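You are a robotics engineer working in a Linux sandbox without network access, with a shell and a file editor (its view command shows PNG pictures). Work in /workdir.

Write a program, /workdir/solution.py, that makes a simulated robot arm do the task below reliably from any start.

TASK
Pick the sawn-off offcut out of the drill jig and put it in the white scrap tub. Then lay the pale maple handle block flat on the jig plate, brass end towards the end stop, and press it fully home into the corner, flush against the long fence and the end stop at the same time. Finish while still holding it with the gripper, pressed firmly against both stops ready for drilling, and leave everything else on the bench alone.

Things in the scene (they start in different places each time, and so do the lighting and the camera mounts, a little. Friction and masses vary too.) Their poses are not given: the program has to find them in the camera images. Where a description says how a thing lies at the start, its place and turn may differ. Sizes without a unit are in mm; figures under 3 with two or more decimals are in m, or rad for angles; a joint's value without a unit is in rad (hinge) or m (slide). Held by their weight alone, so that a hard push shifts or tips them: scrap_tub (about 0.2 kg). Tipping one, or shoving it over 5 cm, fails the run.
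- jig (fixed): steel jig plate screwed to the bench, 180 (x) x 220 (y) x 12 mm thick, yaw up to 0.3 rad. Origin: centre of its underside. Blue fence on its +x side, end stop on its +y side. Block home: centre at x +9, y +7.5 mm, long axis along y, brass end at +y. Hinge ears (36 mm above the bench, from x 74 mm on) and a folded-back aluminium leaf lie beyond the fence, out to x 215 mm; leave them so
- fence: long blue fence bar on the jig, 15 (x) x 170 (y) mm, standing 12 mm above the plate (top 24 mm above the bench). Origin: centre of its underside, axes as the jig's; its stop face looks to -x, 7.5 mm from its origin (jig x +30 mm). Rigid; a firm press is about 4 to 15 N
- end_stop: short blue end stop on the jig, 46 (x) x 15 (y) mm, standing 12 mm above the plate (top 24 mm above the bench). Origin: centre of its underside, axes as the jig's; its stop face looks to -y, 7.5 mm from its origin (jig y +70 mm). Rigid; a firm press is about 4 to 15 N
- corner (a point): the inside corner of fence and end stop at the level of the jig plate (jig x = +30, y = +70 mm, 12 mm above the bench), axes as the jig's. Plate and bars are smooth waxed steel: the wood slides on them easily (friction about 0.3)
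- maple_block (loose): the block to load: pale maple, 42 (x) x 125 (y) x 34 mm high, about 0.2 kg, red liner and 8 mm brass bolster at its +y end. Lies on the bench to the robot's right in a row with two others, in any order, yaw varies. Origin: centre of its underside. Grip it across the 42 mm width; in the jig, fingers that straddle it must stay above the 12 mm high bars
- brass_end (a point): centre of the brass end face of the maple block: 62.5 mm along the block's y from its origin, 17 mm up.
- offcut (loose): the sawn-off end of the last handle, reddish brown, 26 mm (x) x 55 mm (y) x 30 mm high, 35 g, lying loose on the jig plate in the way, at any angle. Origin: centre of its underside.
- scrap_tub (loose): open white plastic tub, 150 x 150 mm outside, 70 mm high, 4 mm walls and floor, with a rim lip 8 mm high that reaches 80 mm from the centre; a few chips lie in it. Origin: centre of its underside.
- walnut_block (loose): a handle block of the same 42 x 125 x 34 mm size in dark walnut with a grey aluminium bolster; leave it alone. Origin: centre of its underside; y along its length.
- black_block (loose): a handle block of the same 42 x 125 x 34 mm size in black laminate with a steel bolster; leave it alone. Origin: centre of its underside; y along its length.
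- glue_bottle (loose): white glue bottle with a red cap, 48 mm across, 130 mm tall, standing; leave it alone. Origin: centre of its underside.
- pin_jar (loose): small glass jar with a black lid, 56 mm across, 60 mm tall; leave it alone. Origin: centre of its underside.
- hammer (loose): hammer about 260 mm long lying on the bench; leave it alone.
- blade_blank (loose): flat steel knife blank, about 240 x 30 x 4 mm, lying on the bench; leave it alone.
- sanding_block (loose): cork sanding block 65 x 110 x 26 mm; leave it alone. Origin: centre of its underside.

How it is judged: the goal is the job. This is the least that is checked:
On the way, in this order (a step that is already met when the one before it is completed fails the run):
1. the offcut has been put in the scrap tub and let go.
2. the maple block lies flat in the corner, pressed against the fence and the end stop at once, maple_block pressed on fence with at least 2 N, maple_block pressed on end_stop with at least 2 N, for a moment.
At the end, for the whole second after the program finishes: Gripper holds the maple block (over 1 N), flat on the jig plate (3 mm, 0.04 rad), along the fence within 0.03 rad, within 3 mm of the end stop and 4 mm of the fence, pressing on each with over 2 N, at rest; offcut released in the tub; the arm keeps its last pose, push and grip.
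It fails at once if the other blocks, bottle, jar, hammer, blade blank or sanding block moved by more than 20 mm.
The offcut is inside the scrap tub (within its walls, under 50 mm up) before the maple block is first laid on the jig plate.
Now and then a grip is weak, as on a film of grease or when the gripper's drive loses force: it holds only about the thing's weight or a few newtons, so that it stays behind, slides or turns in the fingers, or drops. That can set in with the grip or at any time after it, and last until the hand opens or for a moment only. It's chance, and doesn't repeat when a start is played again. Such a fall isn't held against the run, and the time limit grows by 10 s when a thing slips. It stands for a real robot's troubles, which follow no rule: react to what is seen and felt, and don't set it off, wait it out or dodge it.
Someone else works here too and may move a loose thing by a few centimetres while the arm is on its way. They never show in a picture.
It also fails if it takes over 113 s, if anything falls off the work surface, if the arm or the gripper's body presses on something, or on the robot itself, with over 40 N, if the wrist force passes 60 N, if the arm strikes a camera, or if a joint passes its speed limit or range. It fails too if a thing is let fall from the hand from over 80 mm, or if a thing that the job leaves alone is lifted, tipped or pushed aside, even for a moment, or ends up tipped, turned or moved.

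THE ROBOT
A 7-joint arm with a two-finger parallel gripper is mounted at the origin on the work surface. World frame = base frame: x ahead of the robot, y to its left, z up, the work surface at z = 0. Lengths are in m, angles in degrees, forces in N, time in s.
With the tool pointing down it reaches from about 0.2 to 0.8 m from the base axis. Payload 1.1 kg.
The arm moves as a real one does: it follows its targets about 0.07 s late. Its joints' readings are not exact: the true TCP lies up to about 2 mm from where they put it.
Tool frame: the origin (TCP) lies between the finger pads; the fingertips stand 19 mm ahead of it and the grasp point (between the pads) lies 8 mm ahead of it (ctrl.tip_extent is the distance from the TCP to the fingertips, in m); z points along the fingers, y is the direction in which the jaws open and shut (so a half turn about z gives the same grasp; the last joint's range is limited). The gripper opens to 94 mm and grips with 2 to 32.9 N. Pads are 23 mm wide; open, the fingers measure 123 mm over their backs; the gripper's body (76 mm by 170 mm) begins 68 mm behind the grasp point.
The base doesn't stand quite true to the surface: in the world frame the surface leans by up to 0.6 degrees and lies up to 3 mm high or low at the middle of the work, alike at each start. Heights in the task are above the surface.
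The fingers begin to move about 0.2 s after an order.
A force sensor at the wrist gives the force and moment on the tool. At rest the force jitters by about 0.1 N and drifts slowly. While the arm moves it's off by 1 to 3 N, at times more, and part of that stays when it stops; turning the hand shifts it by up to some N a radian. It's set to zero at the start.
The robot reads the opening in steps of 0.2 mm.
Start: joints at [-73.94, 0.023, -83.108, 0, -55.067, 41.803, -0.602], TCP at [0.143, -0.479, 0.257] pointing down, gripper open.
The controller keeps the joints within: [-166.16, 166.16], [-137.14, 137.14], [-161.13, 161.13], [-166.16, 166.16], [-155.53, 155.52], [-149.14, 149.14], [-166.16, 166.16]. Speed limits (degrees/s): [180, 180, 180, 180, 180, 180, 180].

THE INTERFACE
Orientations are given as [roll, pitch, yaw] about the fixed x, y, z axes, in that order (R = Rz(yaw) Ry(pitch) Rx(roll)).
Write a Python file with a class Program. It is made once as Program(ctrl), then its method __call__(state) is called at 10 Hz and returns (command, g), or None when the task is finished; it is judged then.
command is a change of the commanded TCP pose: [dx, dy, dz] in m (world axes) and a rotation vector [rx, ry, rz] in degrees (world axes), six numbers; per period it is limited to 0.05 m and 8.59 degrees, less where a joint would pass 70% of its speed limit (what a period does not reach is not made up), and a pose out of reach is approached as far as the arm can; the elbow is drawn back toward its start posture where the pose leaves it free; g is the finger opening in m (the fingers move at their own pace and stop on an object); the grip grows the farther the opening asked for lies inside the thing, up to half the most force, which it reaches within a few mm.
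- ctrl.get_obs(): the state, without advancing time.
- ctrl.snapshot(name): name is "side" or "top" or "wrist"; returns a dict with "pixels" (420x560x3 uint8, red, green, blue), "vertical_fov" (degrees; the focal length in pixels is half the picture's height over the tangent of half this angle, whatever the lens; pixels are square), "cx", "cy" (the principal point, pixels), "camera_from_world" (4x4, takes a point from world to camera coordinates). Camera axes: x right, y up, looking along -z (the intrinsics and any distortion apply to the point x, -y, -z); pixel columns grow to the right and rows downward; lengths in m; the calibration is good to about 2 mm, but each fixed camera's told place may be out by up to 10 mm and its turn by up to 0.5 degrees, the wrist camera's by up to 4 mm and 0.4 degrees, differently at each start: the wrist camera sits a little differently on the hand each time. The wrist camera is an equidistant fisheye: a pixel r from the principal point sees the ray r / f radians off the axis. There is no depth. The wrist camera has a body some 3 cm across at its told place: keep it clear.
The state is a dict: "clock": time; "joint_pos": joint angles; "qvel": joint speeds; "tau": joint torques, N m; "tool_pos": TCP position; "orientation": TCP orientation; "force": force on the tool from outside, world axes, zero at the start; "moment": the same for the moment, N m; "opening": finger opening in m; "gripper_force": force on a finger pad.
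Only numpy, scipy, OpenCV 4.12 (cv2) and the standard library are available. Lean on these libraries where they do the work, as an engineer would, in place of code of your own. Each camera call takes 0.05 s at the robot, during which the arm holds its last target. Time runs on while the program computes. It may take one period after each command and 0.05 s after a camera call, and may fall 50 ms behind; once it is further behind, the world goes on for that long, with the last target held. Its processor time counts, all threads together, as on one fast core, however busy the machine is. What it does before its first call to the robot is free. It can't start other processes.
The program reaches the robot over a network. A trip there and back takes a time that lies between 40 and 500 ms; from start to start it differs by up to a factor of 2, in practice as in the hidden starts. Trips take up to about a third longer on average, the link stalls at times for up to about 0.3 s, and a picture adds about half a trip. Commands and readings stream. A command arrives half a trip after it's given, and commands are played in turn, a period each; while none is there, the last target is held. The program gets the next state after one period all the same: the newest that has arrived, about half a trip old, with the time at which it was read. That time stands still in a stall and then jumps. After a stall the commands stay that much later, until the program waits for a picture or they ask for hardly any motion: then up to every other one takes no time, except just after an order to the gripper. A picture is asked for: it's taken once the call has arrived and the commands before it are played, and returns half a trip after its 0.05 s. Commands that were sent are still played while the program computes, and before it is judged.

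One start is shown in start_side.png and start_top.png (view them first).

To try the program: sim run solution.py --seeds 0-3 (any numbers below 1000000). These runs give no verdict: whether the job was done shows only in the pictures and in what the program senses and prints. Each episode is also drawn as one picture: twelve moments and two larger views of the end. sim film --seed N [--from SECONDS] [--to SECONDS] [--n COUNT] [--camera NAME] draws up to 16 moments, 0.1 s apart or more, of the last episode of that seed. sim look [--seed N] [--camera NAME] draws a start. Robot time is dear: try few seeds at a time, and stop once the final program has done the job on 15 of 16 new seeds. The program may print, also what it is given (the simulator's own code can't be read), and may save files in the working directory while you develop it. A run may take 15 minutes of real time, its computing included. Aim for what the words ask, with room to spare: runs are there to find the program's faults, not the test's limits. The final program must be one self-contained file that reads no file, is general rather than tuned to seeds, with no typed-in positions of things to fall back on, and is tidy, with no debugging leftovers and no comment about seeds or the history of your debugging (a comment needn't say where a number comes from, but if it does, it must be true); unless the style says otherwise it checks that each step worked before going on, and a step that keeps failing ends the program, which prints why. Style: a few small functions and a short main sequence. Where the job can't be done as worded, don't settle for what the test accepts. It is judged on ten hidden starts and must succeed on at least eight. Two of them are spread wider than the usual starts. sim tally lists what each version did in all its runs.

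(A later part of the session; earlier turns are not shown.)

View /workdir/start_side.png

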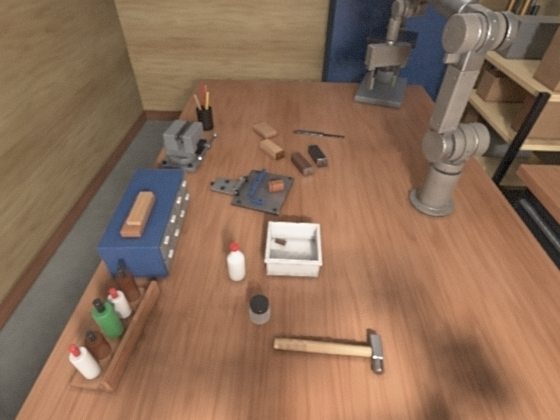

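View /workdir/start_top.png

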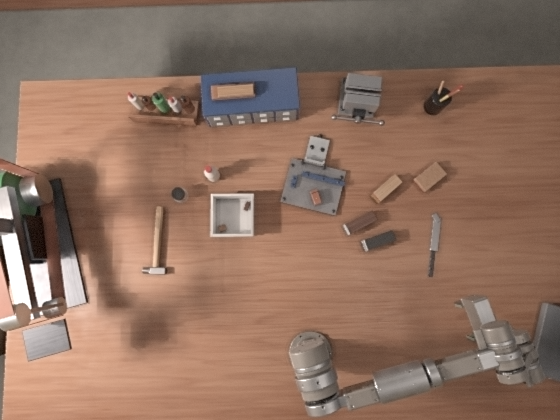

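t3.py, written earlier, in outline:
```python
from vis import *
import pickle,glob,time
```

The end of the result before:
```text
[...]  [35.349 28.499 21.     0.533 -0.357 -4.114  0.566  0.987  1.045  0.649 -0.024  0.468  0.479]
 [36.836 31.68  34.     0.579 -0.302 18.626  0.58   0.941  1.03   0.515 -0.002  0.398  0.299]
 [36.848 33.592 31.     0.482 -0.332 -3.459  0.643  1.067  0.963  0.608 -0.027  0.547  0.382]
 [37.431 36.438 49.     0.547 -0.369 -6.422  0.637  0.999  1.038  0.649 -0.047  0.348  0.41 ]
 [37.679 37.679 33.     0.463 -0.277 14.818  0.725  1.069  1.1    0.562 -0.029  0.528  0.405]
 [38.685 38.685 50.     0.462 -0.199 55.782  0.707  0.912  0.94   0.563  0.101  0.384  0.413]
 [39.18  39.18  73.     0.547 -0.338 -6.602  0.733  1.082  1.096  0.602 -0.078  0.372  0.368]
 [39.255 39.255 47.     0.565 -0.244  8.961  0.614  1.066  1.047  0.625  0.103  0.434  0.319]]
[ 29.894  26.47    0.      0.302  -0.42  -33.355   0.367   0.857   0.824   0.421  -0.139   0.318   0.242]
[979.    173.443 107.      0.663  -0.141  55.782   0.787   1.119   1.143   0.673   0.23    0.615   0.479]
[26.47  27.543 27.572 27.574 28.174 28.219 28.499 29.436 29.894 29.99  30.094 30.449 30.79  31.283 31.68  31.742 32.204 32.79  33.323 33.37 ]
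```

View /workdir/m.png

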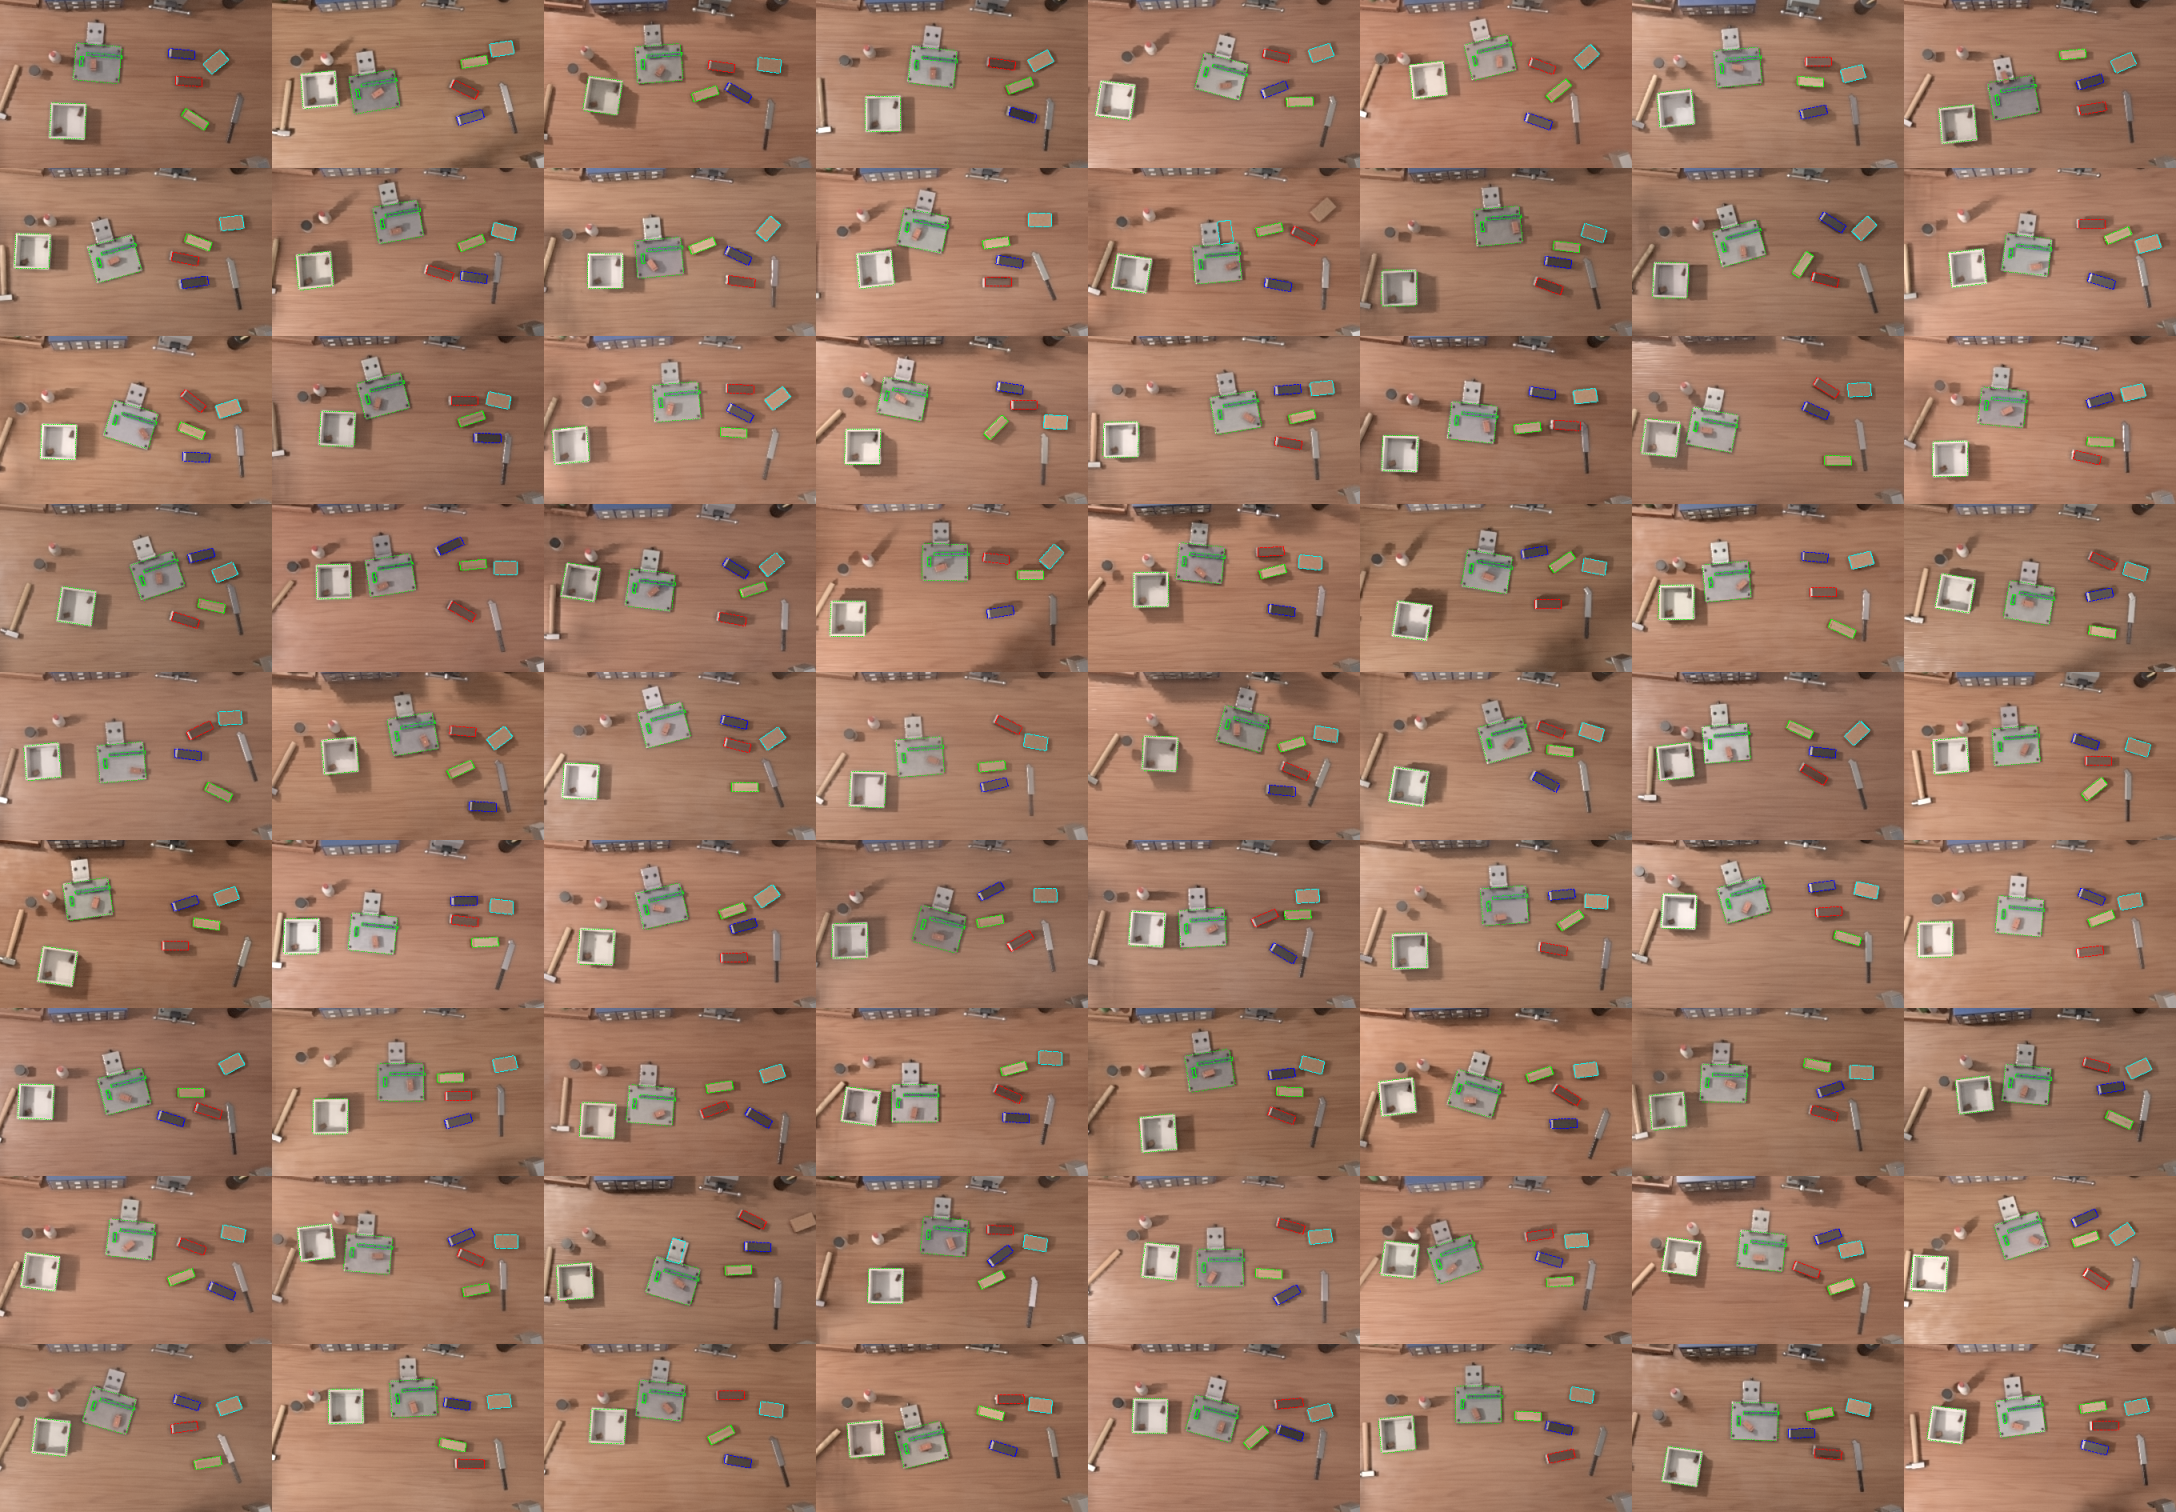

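```bash
cd /workdir; cat > t6.py <<'E'
from t3 import *
full=np.radians(np.arange(0,180,7.5));out=[];R=[]
for s in range(108):
    sh=dict(D[0][1]);im=cv2.imread(f'looks/top_{s}.png');sh['pixels']=im[:,:,::-1].copy();v=View(sh)
    j,js=search(v,JIG,(.5,0,0),.3,np.radians(np.arange(-30,31,5)),.003);j=refine(v,JIG,j)
    o,sc=search(v,OFFCUT,j+[0,0,.012,0],.14,full,.003);q=to_world([0,0,0,-j[3]],*(o-j)[:3]);R.append((s,*q[:2]*1e3,sc))
    v.image=im.astype('f4');x,y=np.meshgrid(np.arange(-.12,.14,.0016),-np.arange(-.13,.13,.0016));out.append(v.sample(to_world(j,x,y,.02)).astype('u1'))
R=np.array(R);print(R.min(0),R.max(0));print(R[R[:,1].argsort()][-5:])
cv2.imwrite('m.png',np.vstack([np.hstack(out[r*12:r*12+12]) for r in range(9)]))
E
python3 t6.py
```

View /workdir/m.png

```text
[  0.    -58.262 -78.329   0.434] [107.    100.968  46.456   0.903]
[[  3.     -5.401  12.281   0.665]
 [ 27.     -5.236 -43.984   0.623]
 [ 94.     -5.106 -30.165   0.719]
 [ 55.     -4.607   4.876   0.611]
 [ 43.    100.968  20.841   0.812]]
```

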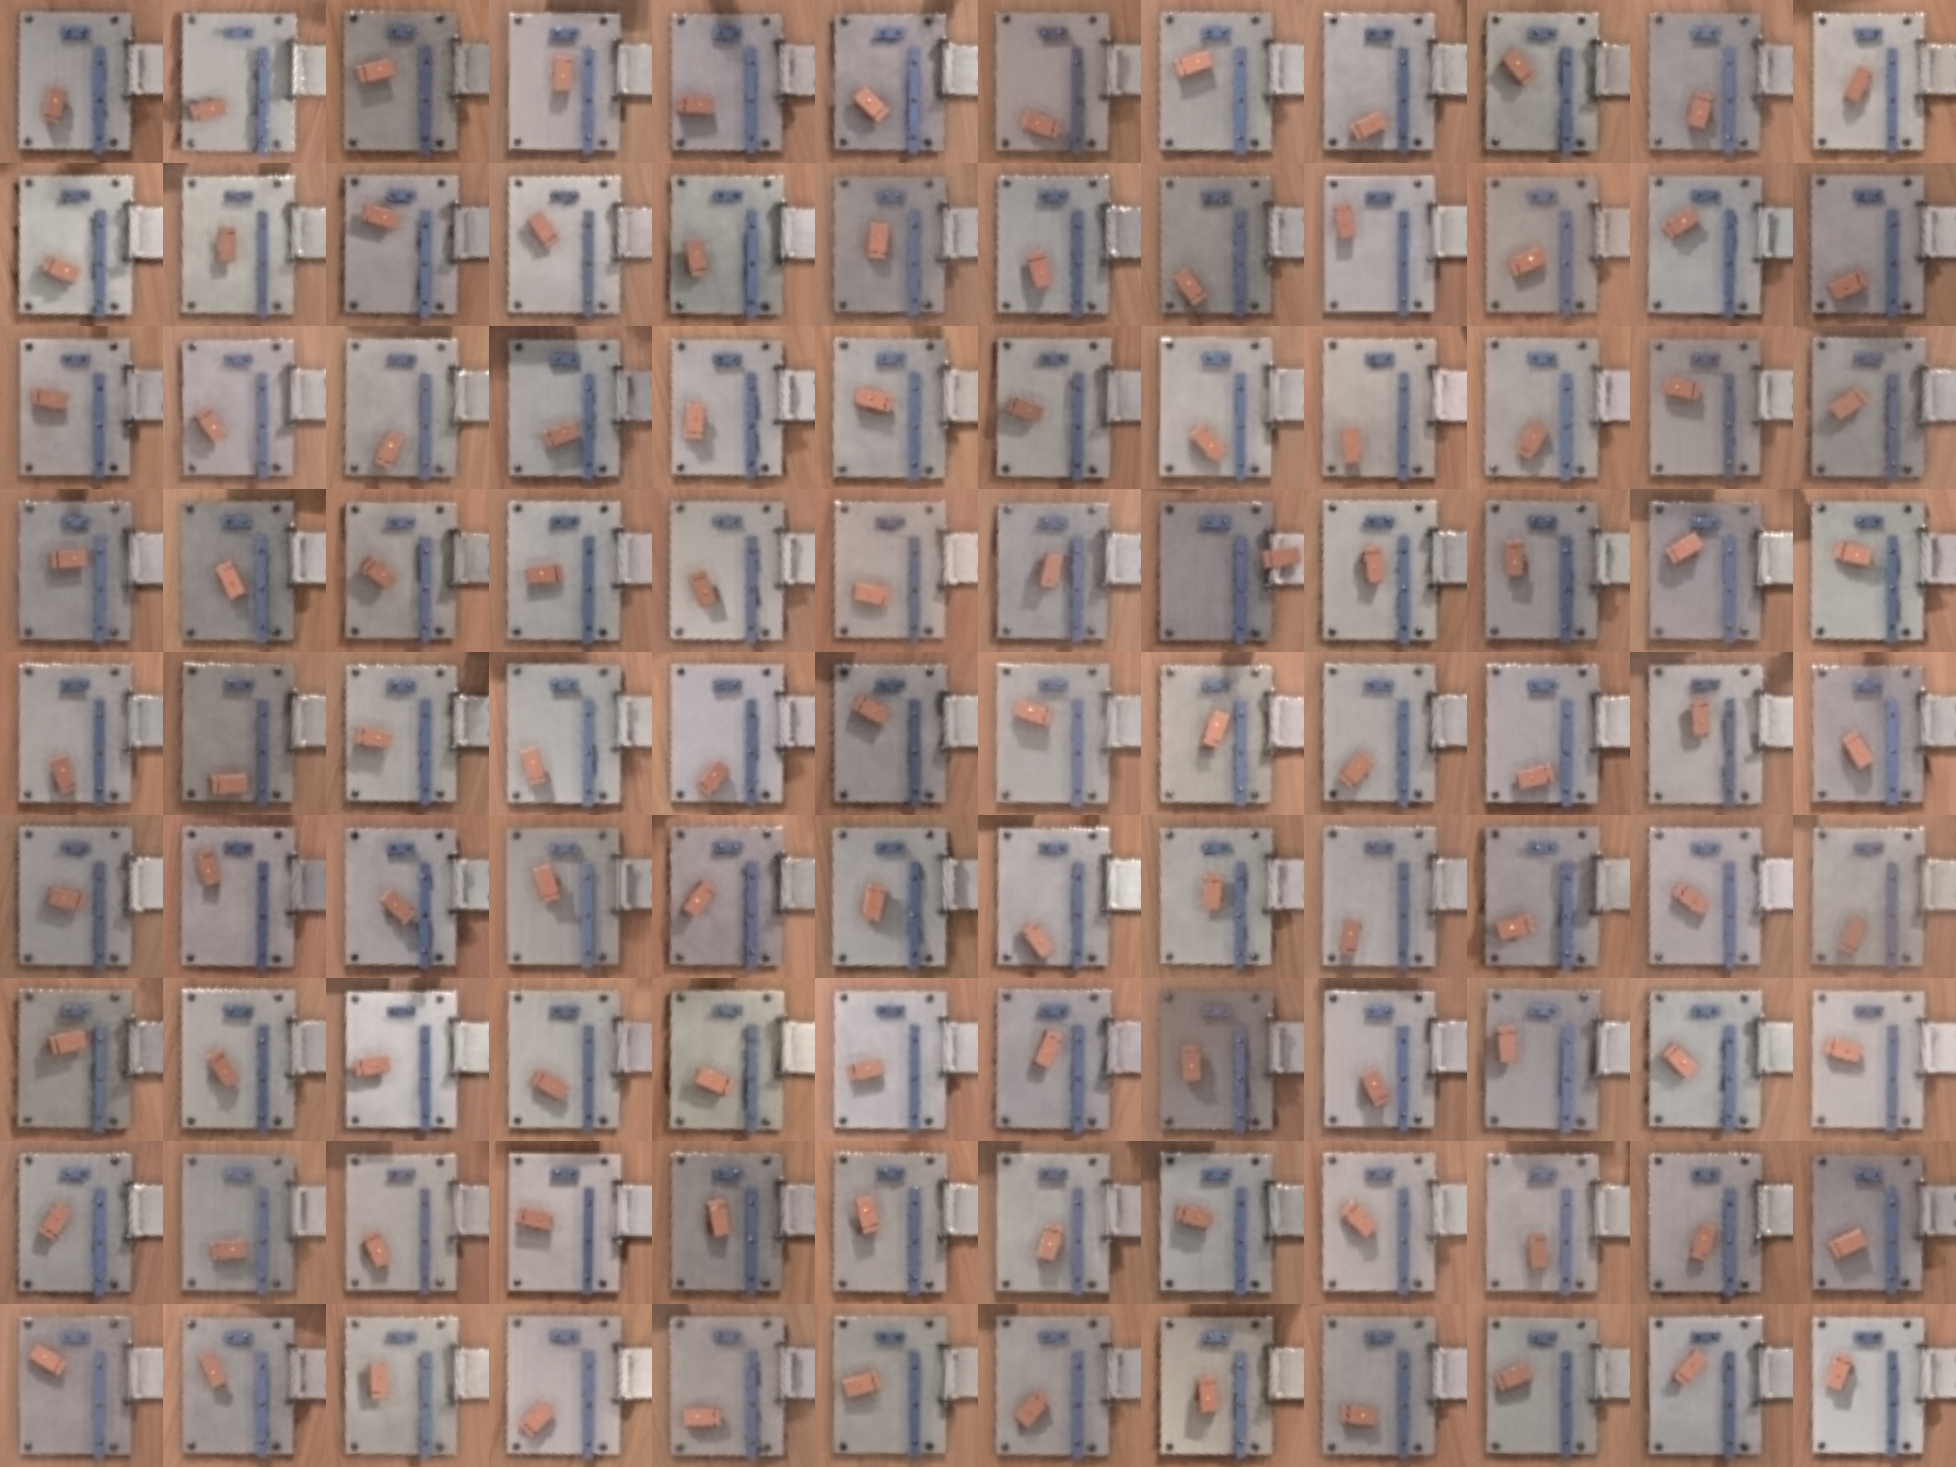

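```bash
cd /workdir; cat > solution.py <<'E'
"""Bin the offcut, then load the maple block into the drill jig and hold it pressed home.

Lengths are in m, angles in rad, forces in N. A pose is (x, y, z, yaw): of the centre of a
thing's underside, or of the TCP with the tool pointing down. Every routine that moves the arm
is a generator that yields one command per period.
"""
from collections import namedtuple

import cv2
import numpy as np
from scipy.optimize import minimize

cv2.setNumThreads(1)

# A thing is modelled by its top faces: centre, size and height in its own frame, and colour.
# A colour is (log brightness, red over blue, green over both), less that of the bench.
Face = namedtuple("Face", "x y width length height colour")
PLATE = Face(0, 0, 0.180, 0.220, 0.012, (0.2, -0.41, 0.028))
FENCE = Face(0.0375, -0.030, 0.015, 0.170, 0.024, (-0.2, -0.85, -0.02))
END_STOP = Face(0, 0.0775, 0.046, 0.015, 0.024, FENCE.colour)
JIG = [PLATE, FENCE, END_STOP]
TUB = [Face(0, 0, 0.160, 0.160, 0.070, (0.4, -0.37, 0.035))]
OFFCUT = [Face(0, 0, 0.026, 0.055, 0.030, (0.0, 0.02, -0.06))]
MAPLE = [Face(0, 0, 0.042, 0.125, 0.034, (0.25, -0.09, 0.035))]
HOME = np.array([0.009, 0.0075, PLATE.height, 0])  # of the block, in the jig's frame

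COLOUR_SPREAD = np.float32([0.45, 0.25, 0.035])
EDGE_STEP = np.float32([0.12, 0.12, 0.025])
HAND_IN_PICTURE = [(205, 300, 560), (235, 0, 235), (350, 0, 560)]  # top row, left and right column
ANY_YAW = np.radians(np.arange(-90, 90, 7.5))
WHOLE_MATCH, PART_MATCH = 0.6, 0.35  # least scores of a thing in full view and of one partly hidden

UNDER_CAMERA = (-0.070, -0.010)  # the point of the hand's frame that the wrist camera looks down on
BESIDE_FINGERS = (-0.030, 0.012)  # a point near the fingers that is still in its view
TIP_HEIGHT = 0.018  # of the fingertips over a gripped thing's underside: clear of the jig's bars
JAW_PLAY = 0.010
FIRM_GRIP = 12
TRIES = 4

# The press: force towards the fence, the end stop and upwards, and the turning moment (N m).
PRESS = np.array([9.0, 9.5, -4.0, 0.0])
PRESS_TOLERANCE = np.array([2.0, 2.0, 2.5, 0.15])
PRESS_GAIN = np.array([2.5e-5, 7e-5, 1.2e-5, 1.5e-3])  # motion per period and unit of error


class Failed(Exception):
    """A step did not work."""


def require(condition, why):
    if not condition:
        raise Failed(why)


# ---------------------------------------------------------------- geometry

def wrap(angle, period=2 * np.pi):
    return (angle + period / 2) % period - period / 2


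def to_world(pose, x, y, z=0.0):
    """World positions of points given in the frame of a pose."""
    c, s = np.cos(pose[3]), np.sin(pose[3])
    return np.stack(np.broadcast_arrays(pose[0] + c * x - s * y, pose[1] + s * x + c * y, pose[2] + z), -1)


def turned(vector, yaw):
    """A vector with its x and y turned about the vertical."""
    return np.r_[to_world([0, 0, 0, yaw], *vector[:3]), vector[3:]]


def compose(frame, pose):
    return frame + turned(pose, frame[3])


def relative(frame, pose):
    return turned(pose - frame, -frame[3])


def hand_over(thing, z, point=(0, 0), yaw=None):
    """The hand pose that has a thing below a point of the hand; by default with the jaws across it."""
    if yaw is None:
        easy = np.arctan2(thing[1], thing[0]) + np.radians(120)  # keeps the last joint within its range
        yaw = easy + wrap(thing[3] + np.pi / 2 - easy, np.pi)
    return compose([thing[0], thing[1], z, yaw], [-point[0], -point[1], 0, 0])


# ---------------------------------------------------------------- vision

class View:
    """A picture whose colours can be read at world points; hidden points read as NaN."""

    def __init__(self, shot, wrist=False, correction=0.0):
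        self.wrist = wrist
        self.rotation = shot["camera_from_world"][:3, :3]
        self.eye = correction - self.rotation.T @ shot["camera_from_world"][:3, 3]
        self.focal = float(len(shot["pixels"]) / 2 / np.tan(np.radians(shot["vertical_fov"]) / 2))
        self.centre = float(shot["cx"]), float(shot["cy"])
        r, g, b = cv2.split(cv2.GaussianBlur(np.log(shot["pixels"] + np.float32(8)), (0, 0), 0.8))
        self.image = cv2.merge([(r + g + b) / 3, r - b, g - (r + b) / 2])
        for row, left, right in HAND_IN_PICTURE if wrist else []:
            self.image[row:, left:right] = np.nan
        some = self.image[::4, ::4].reshape(-1, 3)
        self.image -= np.median(some[some[:, 1] > 0.3], axis=0)

    def sample(self, points):
        q = ((points - self.eye) @ self.rotation.T).astype(np.float32)
        x, y, z = q[..., 0], -q[..., 1], -q[..., 2]
        r = np.hypot(x, y) + 1e-9
        scale = self.focal * (np.arctan2(r, z) / r if self.wrist else 1 / z)
        return cv2.remap(self.image, self.centre[0] + scale * x, self.centre[1] + scale * y,
                         cv2.INTER_LINEAR, borderValue=(np.nan,) * 3)


def unlikeness(a, b, unit):
    """Squared distance between colours."""
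    return np.square((a - b) / unit) @ np.ones(3, np.float32)


def face_score(colours, face, cell):
    """For each place in a map of colours: how well the face fits there, by its colour and four edges."""
    w, l = round(face.width / cell / 2), round(face.length / cell / 2)
    alike = np.exp(-unlikeness(colours, np.float32(face.colour), COLOUR_SPREAD))
    fill = cv2.blur(np.nan_to_num(alike - 0.3), (2 * w - 1, 2 * l - 1))
    steps = (unlikeness(np.roll(colours, 1, axis), np.roll(colours, -1, axis), EDGE_STEP) for axis in (1, 0))
    across, along = (np.nan_to_num(step / (1 + step)) for step in steps)
    sides, ends = cv2.blur(across - along / 2, (1, 2 * l - 1)), cv2.blur(along - across / 2, (2 * w - 1, 1))
    return fill / 2 + (np.roll(sides, w, 1) + np.roll(sides, -w, 1) + np.roll(ends, l, 0) + np.roll(ends, -l, 0)) / 4


def search(view, model, centre, reach, yaws, cell):
    """The best pose on a grid within reach of a centre, and its score."""
    nx, ny = (int((reach + size / 2) / cell) + 3 for size in (model[0].width, model[0].length))
    x, y = np.meshgrid(np.arange(-nx, nx + 1) * cell, np.arange(-ny, ny + 1) * cell)
    within = np.hypot(x, y) <= reach
    found = []
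    for yaw in yaws:
        frame = [*centre[:3], yaw]
        score = np.mean([face_score(view.sample(to_world(frame, x + f.x, y + f.y, f.height)), f, cell)
                         for f in model], axis=0)
        i = np.where(within, score, -1).argmax()
        found.append((np.r_[to_world(frame, x.flat[i], y.flat[i]), yaw], score.flat[i]))
    return max(found, key=lambda pose_and_score: pose_and_score[1])


def outline(face, margin):
    """Points round a face, a margin outside it, as rows of x, y and height."""
    t, one = np.linspace(-0.45, 0.45, 24), np.ones(24)
    w, l = one * (face.width / 2 + margin), one * (face.length / 2 + margin)
    x, y = np.r_[t * face.width, t * face.width, w, -w], np.r_[l, -l, t * face.length, t * face.length]
    return np.stack(np.broadcast_arrays(face.x + x, face.y + y, face.height))


def refine(view, model, pose, fit_height):
    """The pose nearby at which the model's outline lies on the sharpest edges."""
    unit = np.array([1, 1, 4 * fit_height, 2 / model[0].length])
    pixel = (view.eye[2] - pose[2]) / view.focal
    for span in (2.5 * pixel, pixel):
        points = np.stack([np.hstack([outline(f, margin) for f in model]) for margin in (-span, span)], 1)

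        def dullness(step):
            steps = unlikeness(*view.sample(to_world(pose + step * span * unit, *points)), EDGE_STEP)
            return -np.log1p(np.sqrt(steps[np.isfinite(steps)])).sum() / max(np.isfinite(steps).sum(), 1)

        options = dict(initial_simplex=np.eye(5, 4, -1), xatol=0.03, fatol=1e-3, maxfev=200)
        pose = pose + span * unit * minimize(dullness, np.zeros(4), method="Nelder-Mead", options=options).x
    return pose


def locate(view, model, guess, reach, turns=ANY_YAW, fit_height=False):
    """A thing's pose within reach of a guess and turned from it by about one of the turns; and its score."""
    cell = 0.002 if view.wrist and reach < 0.15 else 0.003
    pose, _ = search(view, model, guess, reach, guess[3] + np.array(turns), cell)
    pose, score = search(view, model, pose, 0.006, pose[3] + np.radians(np.arange(-4.5, 5, 1.5)), cell * 0.75)
    return refine(view, model, pose, fit_height), score


def brass_end_forward(view, block):
    """The block's pose with its y axis towards the red liner."""
    x, y = np.meshgrid(np.linspace(-0.014, 0.014, 9), np.linspace(0.046, 0.060, 15))
    red = [np.nan_to_num(-view.sample(to_world(block, x, end * y, MAPLE[0].height))[..., 2]).mean(1).max()
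           for end in (1, -1)]
    require(abs(red[0] - red[1]) > 0.04, "cannot tell which end of the block is brass")
    return block + [0, 0, 0, np.pi * (red[1] > red[0])]


def survey(view):
    """Rough poses of the jig, the tub and the maple block, searched for ahead, left and right of the robot."""
    for name, model, side, turns in (("jig", JIG, 0, ANY_YAW[7:18]), ("tub", TUB, 1, ANY_YAW[6:18]),
                                     ("maple block", MAPLE, -1, ANY_YAW)):
        pose, score = locate(view, model, np.array([0.48, 0.3 * side, 0, 0]), 0.33, turns)
        require(score > 0.25, f"the top camera does not see the {name}")
        yield pose


# ---------------------------------------------------------------- arm

class Arm:
    """Keeps the commanded pose and finger opening, and the newest state."""

    def __init__(self, ctrl):
        self.ctrl, self.state, self.tip = ctrl, ctrl.get_obs(), ctrl.tip_extent
        self.target, self.opening = self.pose(), self.state["opening"]
        self.camera_error = np.zeros(3)  # in the hand's frame
        self.held_width = None

    def pose(self):
        """The measured pose, with its yaw between 0 and a full turn."""
        return np.r_[self.state["tool_pos"], np.radians(self.state["orientation"][2] % 360)]

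    def load(self):
        """Force on the tool and the moment about the vertical."""
        return np.r_[self.state["force"], self.state["moment"][2]]

    def step(self, target):
        change, self.target = target - self.target, np.array(target)
        yield np.r_[change[:3], 0, 0, np.degrees(change[3])], self.opening
        if self.held_width and self.state["opening"] < self.held_width - 0.006:
            self.held_width = None
            raise Failed("it slipped out of the fingers")

    def wait(self, seconds, until=lambda: False):
        for _ in range(round(seconds * 10)):
            if until():
                break
            yield from self.step(self.target)

    def move(self, goal, speed=0.3):
        """Go straight to a pose, starting and stopping smoothly."""
        start, change = self.target, goal - self.target
        periods = int(15 * max(np.linalg.norm(change[:3]) / speed, abs(change[3]) / 1.45)) + 3
        for u in np.arange(1, periods + 1) / periods:
            yield from self.step(start + change * u * u * (3 - 2 * u))

    def rise(self, z, speed=0.2):
        if z > self.target[2]:
            yield from self.move(np.r_[self.target[:2], z, self.target[3]], speed)

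    def settle(self):
        """Wait for the arm to arrive; if it cannot, take where it stopped as the commanded place."""
        def gap():
            return np.linalg.norm((self.pose() - self.target)[:3])
        yield from self.wait(0.2)
        yield from self.wait(1.8, lambda: gap() < 0.002 and np.abs(self.state["qvel"]).max() < 1.5)
        if gap() > 0.004:
            self.target[:3] = self.pose()[:3]

    def lower(self, z, speed, force=5):
        """Feel down to a height. Returns the height at which something stopped the hand, or None.

        The target is kept from running far ahead of the readings, which arrive late."""
        rest = self.load()[2]
        while self.target[2] > z + 1e-6 or self.pose()[2] > z + 0.003 and self.target[2] > z - 0.002:
            drop = np.clip(self.target[2] - self.pose()[2] + 0.004, 0.0001, speed / 10)
            yield from self.step(self.target - [0, 0, min(drop, max(self.target[2] - z, 0.0001)), 0])
            if self.load()[2] - rest > force:
                contact = self.pose()[2]
                yield from self.step(np.r_[self.target[:2], contact, self.target[3]])
                return contact
        return None

    def grip(self, width):
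        self.opening = width - 0.014
        yield from self.wait(2, lambda: self.state["gripper_force"] > FIRM_GRIP)
        yield from self.wait(0.2)
        require(abs(self.state["opening"] - width) < 0.0055, "the fingers did not close on its width")
        require(self.state["gripper_force"] > FIRM_GRIP, "the grip is weak")
        self.held_width = self.state["opening"]

    def release(self):
        """Stop pushing and open the fingers just enough to let go."""
        self.held_width = None
        yield from self.settle()
        if self.state["gripper_force"] > 0.5:
            self.opening = min(self.state["opening"] + JAW_PLAY, 0.094)
            yield from self.wait(2, lambda: self.state["opening"] > self.opening - 0.002)

    def look(self, pose=None):
        """The wrist camera's view, from a pose if one is given."""
        if pose is not None:
            yield from self.move(pose)
            yield from self.settle()
        shot = self.ctrl.snapshot("wrist")
        self.state = self.ctrl.get_obs()
        return View(shot, True, turned(self.camera_error, self.target[3]))


# ---------------------------------------------------------------- steps

def measure_jig(arm, jig):
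    """See the jig with the hand turned both ways; the difference is the wrist camera's sideways error."""
    seen = []
    for yaw in (1.5 * np.pi, 0.5 * np.pi):
        view = yield from arm.look(hand_over(jig, 0.24, UNDER_CAMERA, jig[3] + yaw))
        pose, score = locate(view, JIG, jig, 0.04, [0], fit_height=True)
        require(score > PART_MATCH, "the wrist camera does not see the jig")
        seen.append(pose)
    jig = np.mean(seen, axis=0)
    require(np.linalg.norm(jig - seen[1]) < 0.012, "the two views of the jig disagree")
    arm.camera_error += turned((jig - seen[1])[:3], -arm.target[3])
    return jig


def touch_plate(arm, jig):
    """Feel the height of the cleared plate. Corrects the jig's pose and the wrist camera's height."""
    level = jig[2] + PLATE.height + arm.tip
    spot = compose(jig, [-0.02, 0, 0, 0])
    arm.opening = 0.0
    yield from arm.move(hand_over(spot, 0.13))
    yield from arm.move(hand_over(spot, level + 0.008), 0.2)
    yield from arm.settle()
    contact = yield from arm.lower(level - 0.010, 0.005)
    require(contact, "the fingers did not find the jig plate")
    arm.camera_error[2] += contact - level
    jig[2] += contact - level


def find(arm, jig, model, guess):
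    """Look down on a loose thing, from higher up if it is not near the guess. Returns its pose and the view."""
    height, reach = 0.19, 0.11
    for _ in range(TRIES):
        yield from arm.rise(0.12)
        view = yield from arm.look(hand_over(guess, height, UNDER_CAMERA))
        pose, score = locate(view, model, guess, reach)
        if score < WHOLE_MATCH:
            require(height < 0.3, "it is nowhere to be seen")
            height, reach = 0.34, 0.22
            continue
        x, y = relative(jig, pose)[:2]
        pose[2] = jig[2] + PLATE.height * (abs(x) < PLATE.width / 2 and abs(y) < PLATE.length / 2)
        on_leaf = 0.06 < x < 0.215 and abs(y) < 0.06
        pose, _ = locate(view, model, pose + [0, 0, 0.015 * on_leaf, 0], 0.015, [0], fit_height=on_leaf)
        if height < 0.3 and np.hypot(*(pose - guess)[:2]) < 0.035:
            return pose, view
        guess, height, reach = pose, 0.19, 0.11
    raise Failed("it does not stay in one place")


def pick(arm, model, thing):
    """Make sure a thing is still where it was seen, and grip it across its width."""
    top = thing[2] + model[0].height + arm.tip
    grip = hand_over(thing, thing[2] + TIP_HEIGHT + arm.tip)
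    arm.opening = model[0].width + (JAW_PLAY if model is MAPLE else 2 * JAW_PLAY)
    view = yield from arm.look(hand_over(thing, top + 0.02, BESIDE_FINGERS))
    again, score = locate(view, model, thing, 0.06, np.radians([-15, -7.5, 0, 7.5, 15]))
    moved = np.abs(relative(thing, again))
    require(score > PART_MATCH and (moved < [0.003, 0.005, 1, 0.06]).all(), "it has been moved")
    yield from arm.move(hand_over(thing, top + 0.004), 0.1)
    yield from arm.settle()
    contact = yield from arm.lower(grip[2], 0.02)
    require(not contact or contact < grip[2] + 0.005, "a finger came down on something")
    yield from arm.grip(model[0].width)


def drop_in_tub(arm, tub):
    """Carry the offcut over the tub, wherever that stands now, and let go of it near the floor."""
    yield from arm.rise(0.135)
    for _ in range(TRIES):
        view = yield from arm.look(hand_over(tub, 0.135, yaw=np.pi))
        pose, score = locate(view, TUB, tub, 0.08, ANY_YAW[6:18])
        require(score > 0.25, "the wrist camera does not see the tub")
        moved, tub[:] = np.hypot(*(pose - tub)[:2]), pose
        if moved < 0.02:
            break
    yield from arm.move(hand_over(tub, tub[2] + 0.07, yaw=np.pi), 0.15)
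    yield from arm.settle()
    yield from arm.lower(tub[2] + 0.055, 0.02)
    yield from arm.release()


def bin_offcut(arm, jig, tub, guess):
    offcut, _ = yield from find(arm, jig, OFFCUT, guess)
    if np.abs(relative(tub, offcut)[:2]).max() > 0.07:
        yield from pick(arm, OFFCUT, offcut)
        yield from drop_in_tub(arm, tub)
        yield from arm.rise(0.19)
        offcut, score = locate((yield from arm.look()), OFFCUT, tub, 0.06)
        require(score > WHOLE_MATCH, "it is not to be seen in the tub")


def lay(arm, jig, hand):
    """Lay the block on the plate a little short of both stops. Returns the load read in mid air."""
    clear = hand + turned([-0.007, -0.007, 0, 0], jig[3])
    yield from arm.rise(jig[2] + 0.065 + TIP_HEIGHT + arm.tip, 0.12)
    yield from arm.move(np.r_[clear[:2], arm.target[2], clear[3]], 0.25)
    yield from arm.move(clear + [0, 0, 0.014, 0], 0.1)
    yield from arm.settle()
    rest = arm.load()
    yield from arm.lower(clear[2] + 0.003, 0.02)
    contact = yield from arm.lower(clear[2] - 0.007, 0.006, force=6)
    require(contact and -0.0045 < contact - clear[2] < 0.006, "it has shifted in the fingers")
    return rest


def press(arm, jig, hand, rest):
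    """Slide the block into the corner and adjust the push until it holds steady on both stops."""
    yield from arm.move(np.r_[hand[:2], arm.target[2:]] + turned([0.001, 0.004, 0, 0], jig[3]), 0.015)
    steady, errors = 0, []
    for _ in range(120):
        errors.append(PRESS - turned(rest - arm.load(), -jig[3]))
        error = np.mean(errors[-3:], axis=0)
        good = np.abs(error) < PRESS_TOLERANCE
        steady = steady + 1 if good.all() else 0
        if steady > 8:
            return
        yield from arm.step(arm.target + turned(np.where(good, 0, PRESS_GAIN * error), jig[3]))
        overshoot = turned(arm.pose() - hand, -jig[3])[:2].max()
        require(overshoot < 0.005 and arm.state["gripper_force"] > FIRM_GRIP, "the grip gives way")
    raise Failed("the push does not settle")


def check_home(arm, jig, rest):
    """The block must be seen in the corner, and felt there."""
    view = yield from arm.look()
    jig, _ = locate(view, JIG, jig, 0.004, [0])
    block, score = locate(view, MAPLE, compose(jig, HOME), 0.02, [0])
    off = relative(jig, block) - HOME
    require(score > PART_MATCH and (np.abs(off) < [0.002, 0.002, 1, 0.022]).all(), "it is not in the corner")
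    yield from arm.wait(0.1)
    push = turned(rest - arm.load(), -jig[3])
    require(push[:2].min() > 6 and arm.state["gripper_force"] > FIRM_GRIP, "the push has faded")
    print(f"block {off[0] * 1e3:+.1f}, {off[1] * 1e3:+.1f} mm and {off[3]:+.3f} rad from home; "
          f"{push[0]:.1f} N on the fence, {push[1]:.1f} N on the end stop, {-push[2]:.1f} N down")


def load_block(arm, jig, guess):
    block, view = yield from find(arm, jig, MAPLE, guess)
    block = brass_end_forward(view, block)
    yield from pick(arm, MAPLE, block)
    hand = compose(compose(jig, HOME), [0, 0, TIP_HEIGHT + arm.tip, arm.target[3] - block[3]])
    hand[3] %= 2 * np.pi
    rest = yield from lay(arm, jig, hand)
    yield from press(arm, jig, hand, rest)
    yield from check_home(arm, jig, rest)


def persist(arm, name, step, guess):
    """Run a step on a thing. After a failure let go, and start again from where the hand left it."""
    for _ in range(TRIES):
        try:
            yield from step(guess)
            return
        except Failed as why:
            print(f"{arm.state['clock']:.1f} s, {name}: {why}")
        if arm.held_width or arm.opening < 0.03:
            guess = np.r_[arm.pose()[:2], guess[2], arm.target[3] - np.pi / 2]
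        yield from arm.move(arm.pose(), 0.05)
        yield from arm.release()
    raise Failed(f"gave up on the {name}")


class Program:
    def __init__(self, ctrl):
        self.arm = Arm(ctrl)
        self.commands = self.main(self.arm)

    def __call__(self, state):
        self.arm.state = state
        try:
            return next(self.commands, None)
        except Failed as why:
            print("stopped:", why)
            return None

    @staticmethod
    def main(arm):
        jig, tub, maple = survey(View(arm.ctrl.snapshot("top")))
        jig = yield from measure_jig(arm, jig)
        offcut, _ = locate((yield from arm.look()), OFFCUT, jig + [0, 0, PLATE.height, 0], 0.14)
        tub[2] = jig[2]
        yield from persist(arm, "offcut", lambda guess: bin_offcut(arm, jig, tub, guess), offcut)
        yield from touch_plate(arm, jig)
        yield from persist(arm, "maple block", lambda guess: load_block(arm, jig, guess), maple)
E
cat > tail.py <<'E'

# ---- development logging
import pickle as _p, time as _t, hashlib as _h
np.set_printoptions(precision=4,suppress=True,linewidth=170)
_S=[];_L=[];_F=[];_A=[None]
_N={id(JIG):'JIG',id(TUB):'TUB',id(MAPLE):'MAPLE',id(OFFCUT):'OFFCUT'}
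_vi=View.__init__
def _v(s,shot,wrist=False,correction=0.0):
    _vi(s,shot,wrist,correction);s.n=len(_S);_S.append((shot,wrist,np.array(correction),_A[0].state['clock']))
View.__init__=_v
_loc=locate
def locate(view,model,*a,**k):
    r=_loc(view,model,*a,**k);_F.append((view.n,_N[id(model)],r[0].copy(),r[1]))
    if VERBOSE: print(f"  {_A[0].state['clock']:.1f} v{view.n}",_N[id(model)],r[0],round(float(r[1]),2))
    return r
_low=Arm.lower
def _lower(s,z,*a,**k):
    t=s.state['clock'];r=yield from _low(s,z,*a,**k)
    if VERBOSE and r: print(f"  {t:.1f}-{s.state['clock']:.1f} lower to {z:.4f} contact {r:.4f}",s.camera_error)
    return r
Arm.lower=_lower
_P=Program
class Program(_P):
    def __call__(s,st):
        _A[0]=s.arm;r=_P.__call__(s,st);g=s.commands;n=[]
        while g is not None and getattr(g,'gi_frame',None): n.append(g.gi_code.co_name);g=g.gi_yieldfrom
        _L.append((n,s.arm.target.copy(),s.arm.opening,st))
        if r is None or st['clock']>111 and len(_L)%10==0:
            f='d/r_'+_h.md5(_S[0][0]['camera_from_world'].tobytes()).hexdigest()[:4]+'.pkl';_p.dump((_S,_L,_F),open(f,'wb'));print(f)
        return r
VERBOSE=True
E
cat solution.py tail.py > dev.py; sim run dev.py --seeds 1-3
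```

```text
seed 1: ran (60.93 s, 0.85 s of it while the program computed)
  peaks (forces smoothed over 0.04 s; joint_speed as a share of its limit): {'wrist_N': 15.78, 'joint_speed': 0.48}
  printed:
      0.0 v0 JIG [0.4795 0.1899 0.     0.2796] 0.55
      0.0 v0 TUB [0.3321 0.3932 0.     0.0108] 0.83
      0.0 v0 MAPLE [ 0.6007 -0.2869  0.     -0.0147] 0.95
      5.1 v1 JIG [0.4859 0.1748 0.0034 0.2786] 0.76
      9.4 v2 JIG [0.4905 0.1794 0.0038 0.2774] 0.78
      9.8 v3 OFFCUT [ 0.452   0.1217  0.0156 -1.0513] 0.99
      12.8 v4 OFFCUT [ 0.4522  0.1215  0.0156 -1.0562] 1.04
      12.8 v4 OFFCUT [ 0.4522  0.1215  0.0156 -1.0564] 1.04
      14.3 v5 OFFCUT [ 0.4526  0.1225  0.0156 -1.0753] 0.64
      21.9 v6 TUB [0.3372 0.3818 0.0036 0.0167] 0.4
      27.1 v7 OFFCUT [ 0.3293  0.3827  0.0036 -1.567 ] 0.81
      29.9-32.1 lower to 0.0246 contact 0.0347 [-0.0016  0.0028 -0.0002]
      36.0 v8 MAPLE [ 0.6092 -0.3028  0.     -0.0033] 1.0
      36.0 v8 MAPLE [ 0.6091 -0.3025  0.0037 -0.0043] 1.01
      37.6 v9 MAPLE [ 0.61   -0.3022  0.0037 -0.0063] 0.64
      48.2-49.2 lower to 0.0457 contact 0.0536 [-0.0016  0.0028 -0.0001]
      59.3 v10 JIG [0.4883 0.1785 0.0037 0.267 ] 0.37
      59.3 v10 MAPLE [0.4953 0.1876 0.0157 0.274 ] 0.43
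    block +0.1, -0.5 mm and +0.007 rad from home; 7.4 N on the fence, 8.3 N on the end stop, 6.4 N down
    d/r_1dd6.pkl
seed 2: ran (69.53 s, 0.78 s of it while the program computed)
  peaks (forces smoothed over 0.04 s; joint_speed as a share of its limit): {'wrist_N': 17.72, 'joint_speed': 0.46}; upsets: ['scrap_tub was moved 19 mm at 23.5 s']
  printed:
      0.0 v0 JIG [ 0.6282  0.0065  0.     -0.2483] 0.61
      0.0 v0 TUB [ 0.3656  0.2933  0.     -0.1127] 1.03
      0.0 v0 MAPLE [ 0.5574 -0.2141  0.      0.2816] 1.06
      5.3 v1 JIG [ 0.6234  0.0029  0.0007 -0.2429] 0.77
      9.9 v2 JIG [ 0.6212  0.0085  0.0026 -0.2435] 0.85
      10.5 v3 OFFCUT [ 0.5852  0.0303  0.0137 -1.5943] 0.94
      13.8 v4 OFFCUT [ 0.5854  0.0304  0.0137 -1.5906] 1.02
      13.8 v4 OFFCUT [ 0.5854  0.0304  0.0137 -1.5892] 1.02
      16.2 v5 OFFCUT [ 0.5871  0.0321  0.0137 -1.5564] 0.55
      25.0 v6 TUB [ 0.377   0.282   0.0017 -0.1069] 0.52
      31.4 v7 OFFCUT [ 0.3722  0.2776  0.0017 -1.5666] 0.62
      34.8-37.1 lower to 0.0227 contact 0.0340 [-0.0024 -0.0017 -0.0009]
      40.4 v8 MAPLE [ 0.5531 -0.2152  0.      0.28  ] 1.18
      40.4 v8 MAPLE [ 0.5532 -0.215   0.003   0.2808] 1.17
      42.5 v9 MAPLE [ 0.5545 -0.2142  0.003   0.2708] 0.72
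      53.7-55.1 lower to 0.0450 contact 0.0523 [-0.0024 -0.0017  0.0004]
      67.7 v10 JIG [ 0.6237  0.0068  0.003  -0.2472] 0.32
      67.7 v10 MAPLE [ 0.6349  0.0119  0.015  -0.2383] 0.53
    block +0.5, +0.1 mm and +0.009 rad from home; 7.3 N on the fence, 9.6 N on the end stop, 6.4 N down
    d/r_f274.pkl
seed 3: ran (66.12 s, 0.83 s of it while the program computed)
  peaks (forces smoothed over 0.04 s; joint_speed as a share of its limit): {'wrist_N': 17.1, 'joint_speed': 0.47}; upsets: ['scrap_tub was moved 25 mm at 8.4 s']
  printed:
      0.0 v0 JIG [0.4754 0.1056 0.     0.0544] 0.58
      0.0 v0 TUB [0.5284 0.3571 0.     0.0027] 1.06
      0.0 v0 MAPLE [ 0.5135 -0.2665  0.      0.7064] 1.04
      5.1 v1 JIG [0.4775 0.1153 0.0036 0.055 ] 0.8
      9.5 v2 JIG [0.4783 0.1153 0.0056 0.055 ] 0.81
      10.0 v3 OFFCUT [0.4729 0.1272 0.0166 0.0541] 1.05
      11.5 v4 OFFCUT [0.4728 0.1268 0.0166 0.0586] 1.09
      11.5 v4 OFFCUT [0.4728 0.1268 0.0166 0.0573] 1.08
      13.2 v5 OFFCUT [0.4723 0.1283 0.0166 0.0749] 0.59
      21.5 v6 TUB [0.5181 0.387  0.0046 0.0086] 0.46
      22.7 v7 TUB [0.5179 0.3875 0.0046 0.0079] 0.48
      28.6 v8 OFFCUT [ 0.5222  0.3873  0.0046 -1.5535] 0.84
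      31.7-34.2 lower to 0.0256 contact 0.0349 [ 0.      0.0004 -0.001 ]
      38.1 v9 MAPLE [ 0.5142 -0.2558  0.      0.7135] 1.15
      38.1 v9 MAPLE [ 0.5143 -0.2558  0.0039  0.7134] 1.14
      39.9 v10 MAPLE [ 0.5153 -0.255   0.0039  0.7123] 0.71
      51.2-52.3 lower to 0.0459 contact 0.0536 [ 0.      0.0004 -0.0017]
      64.4 v11 JIG [0.4778 0.1159 0.0039 0.0516] 0.3
      64.4 v11 MAPLE [0.4867 0.1239 0.0159 0.0524] 0.54
    block +0.4, +0.0 mm and +0.001 rad from home; 7.7 N on the fence, 10.0 N on the end stop, 5.7 N down
    d/r_6e5c.pkl
seed 1 drawn, picture: /workdir/pics/film_5_1.png
seed 2 drawn, picture: /workdir/pics/film_5_2.png
seed 3 drawn, picture: /workdir/pics/film_5_3.png
3 run
```

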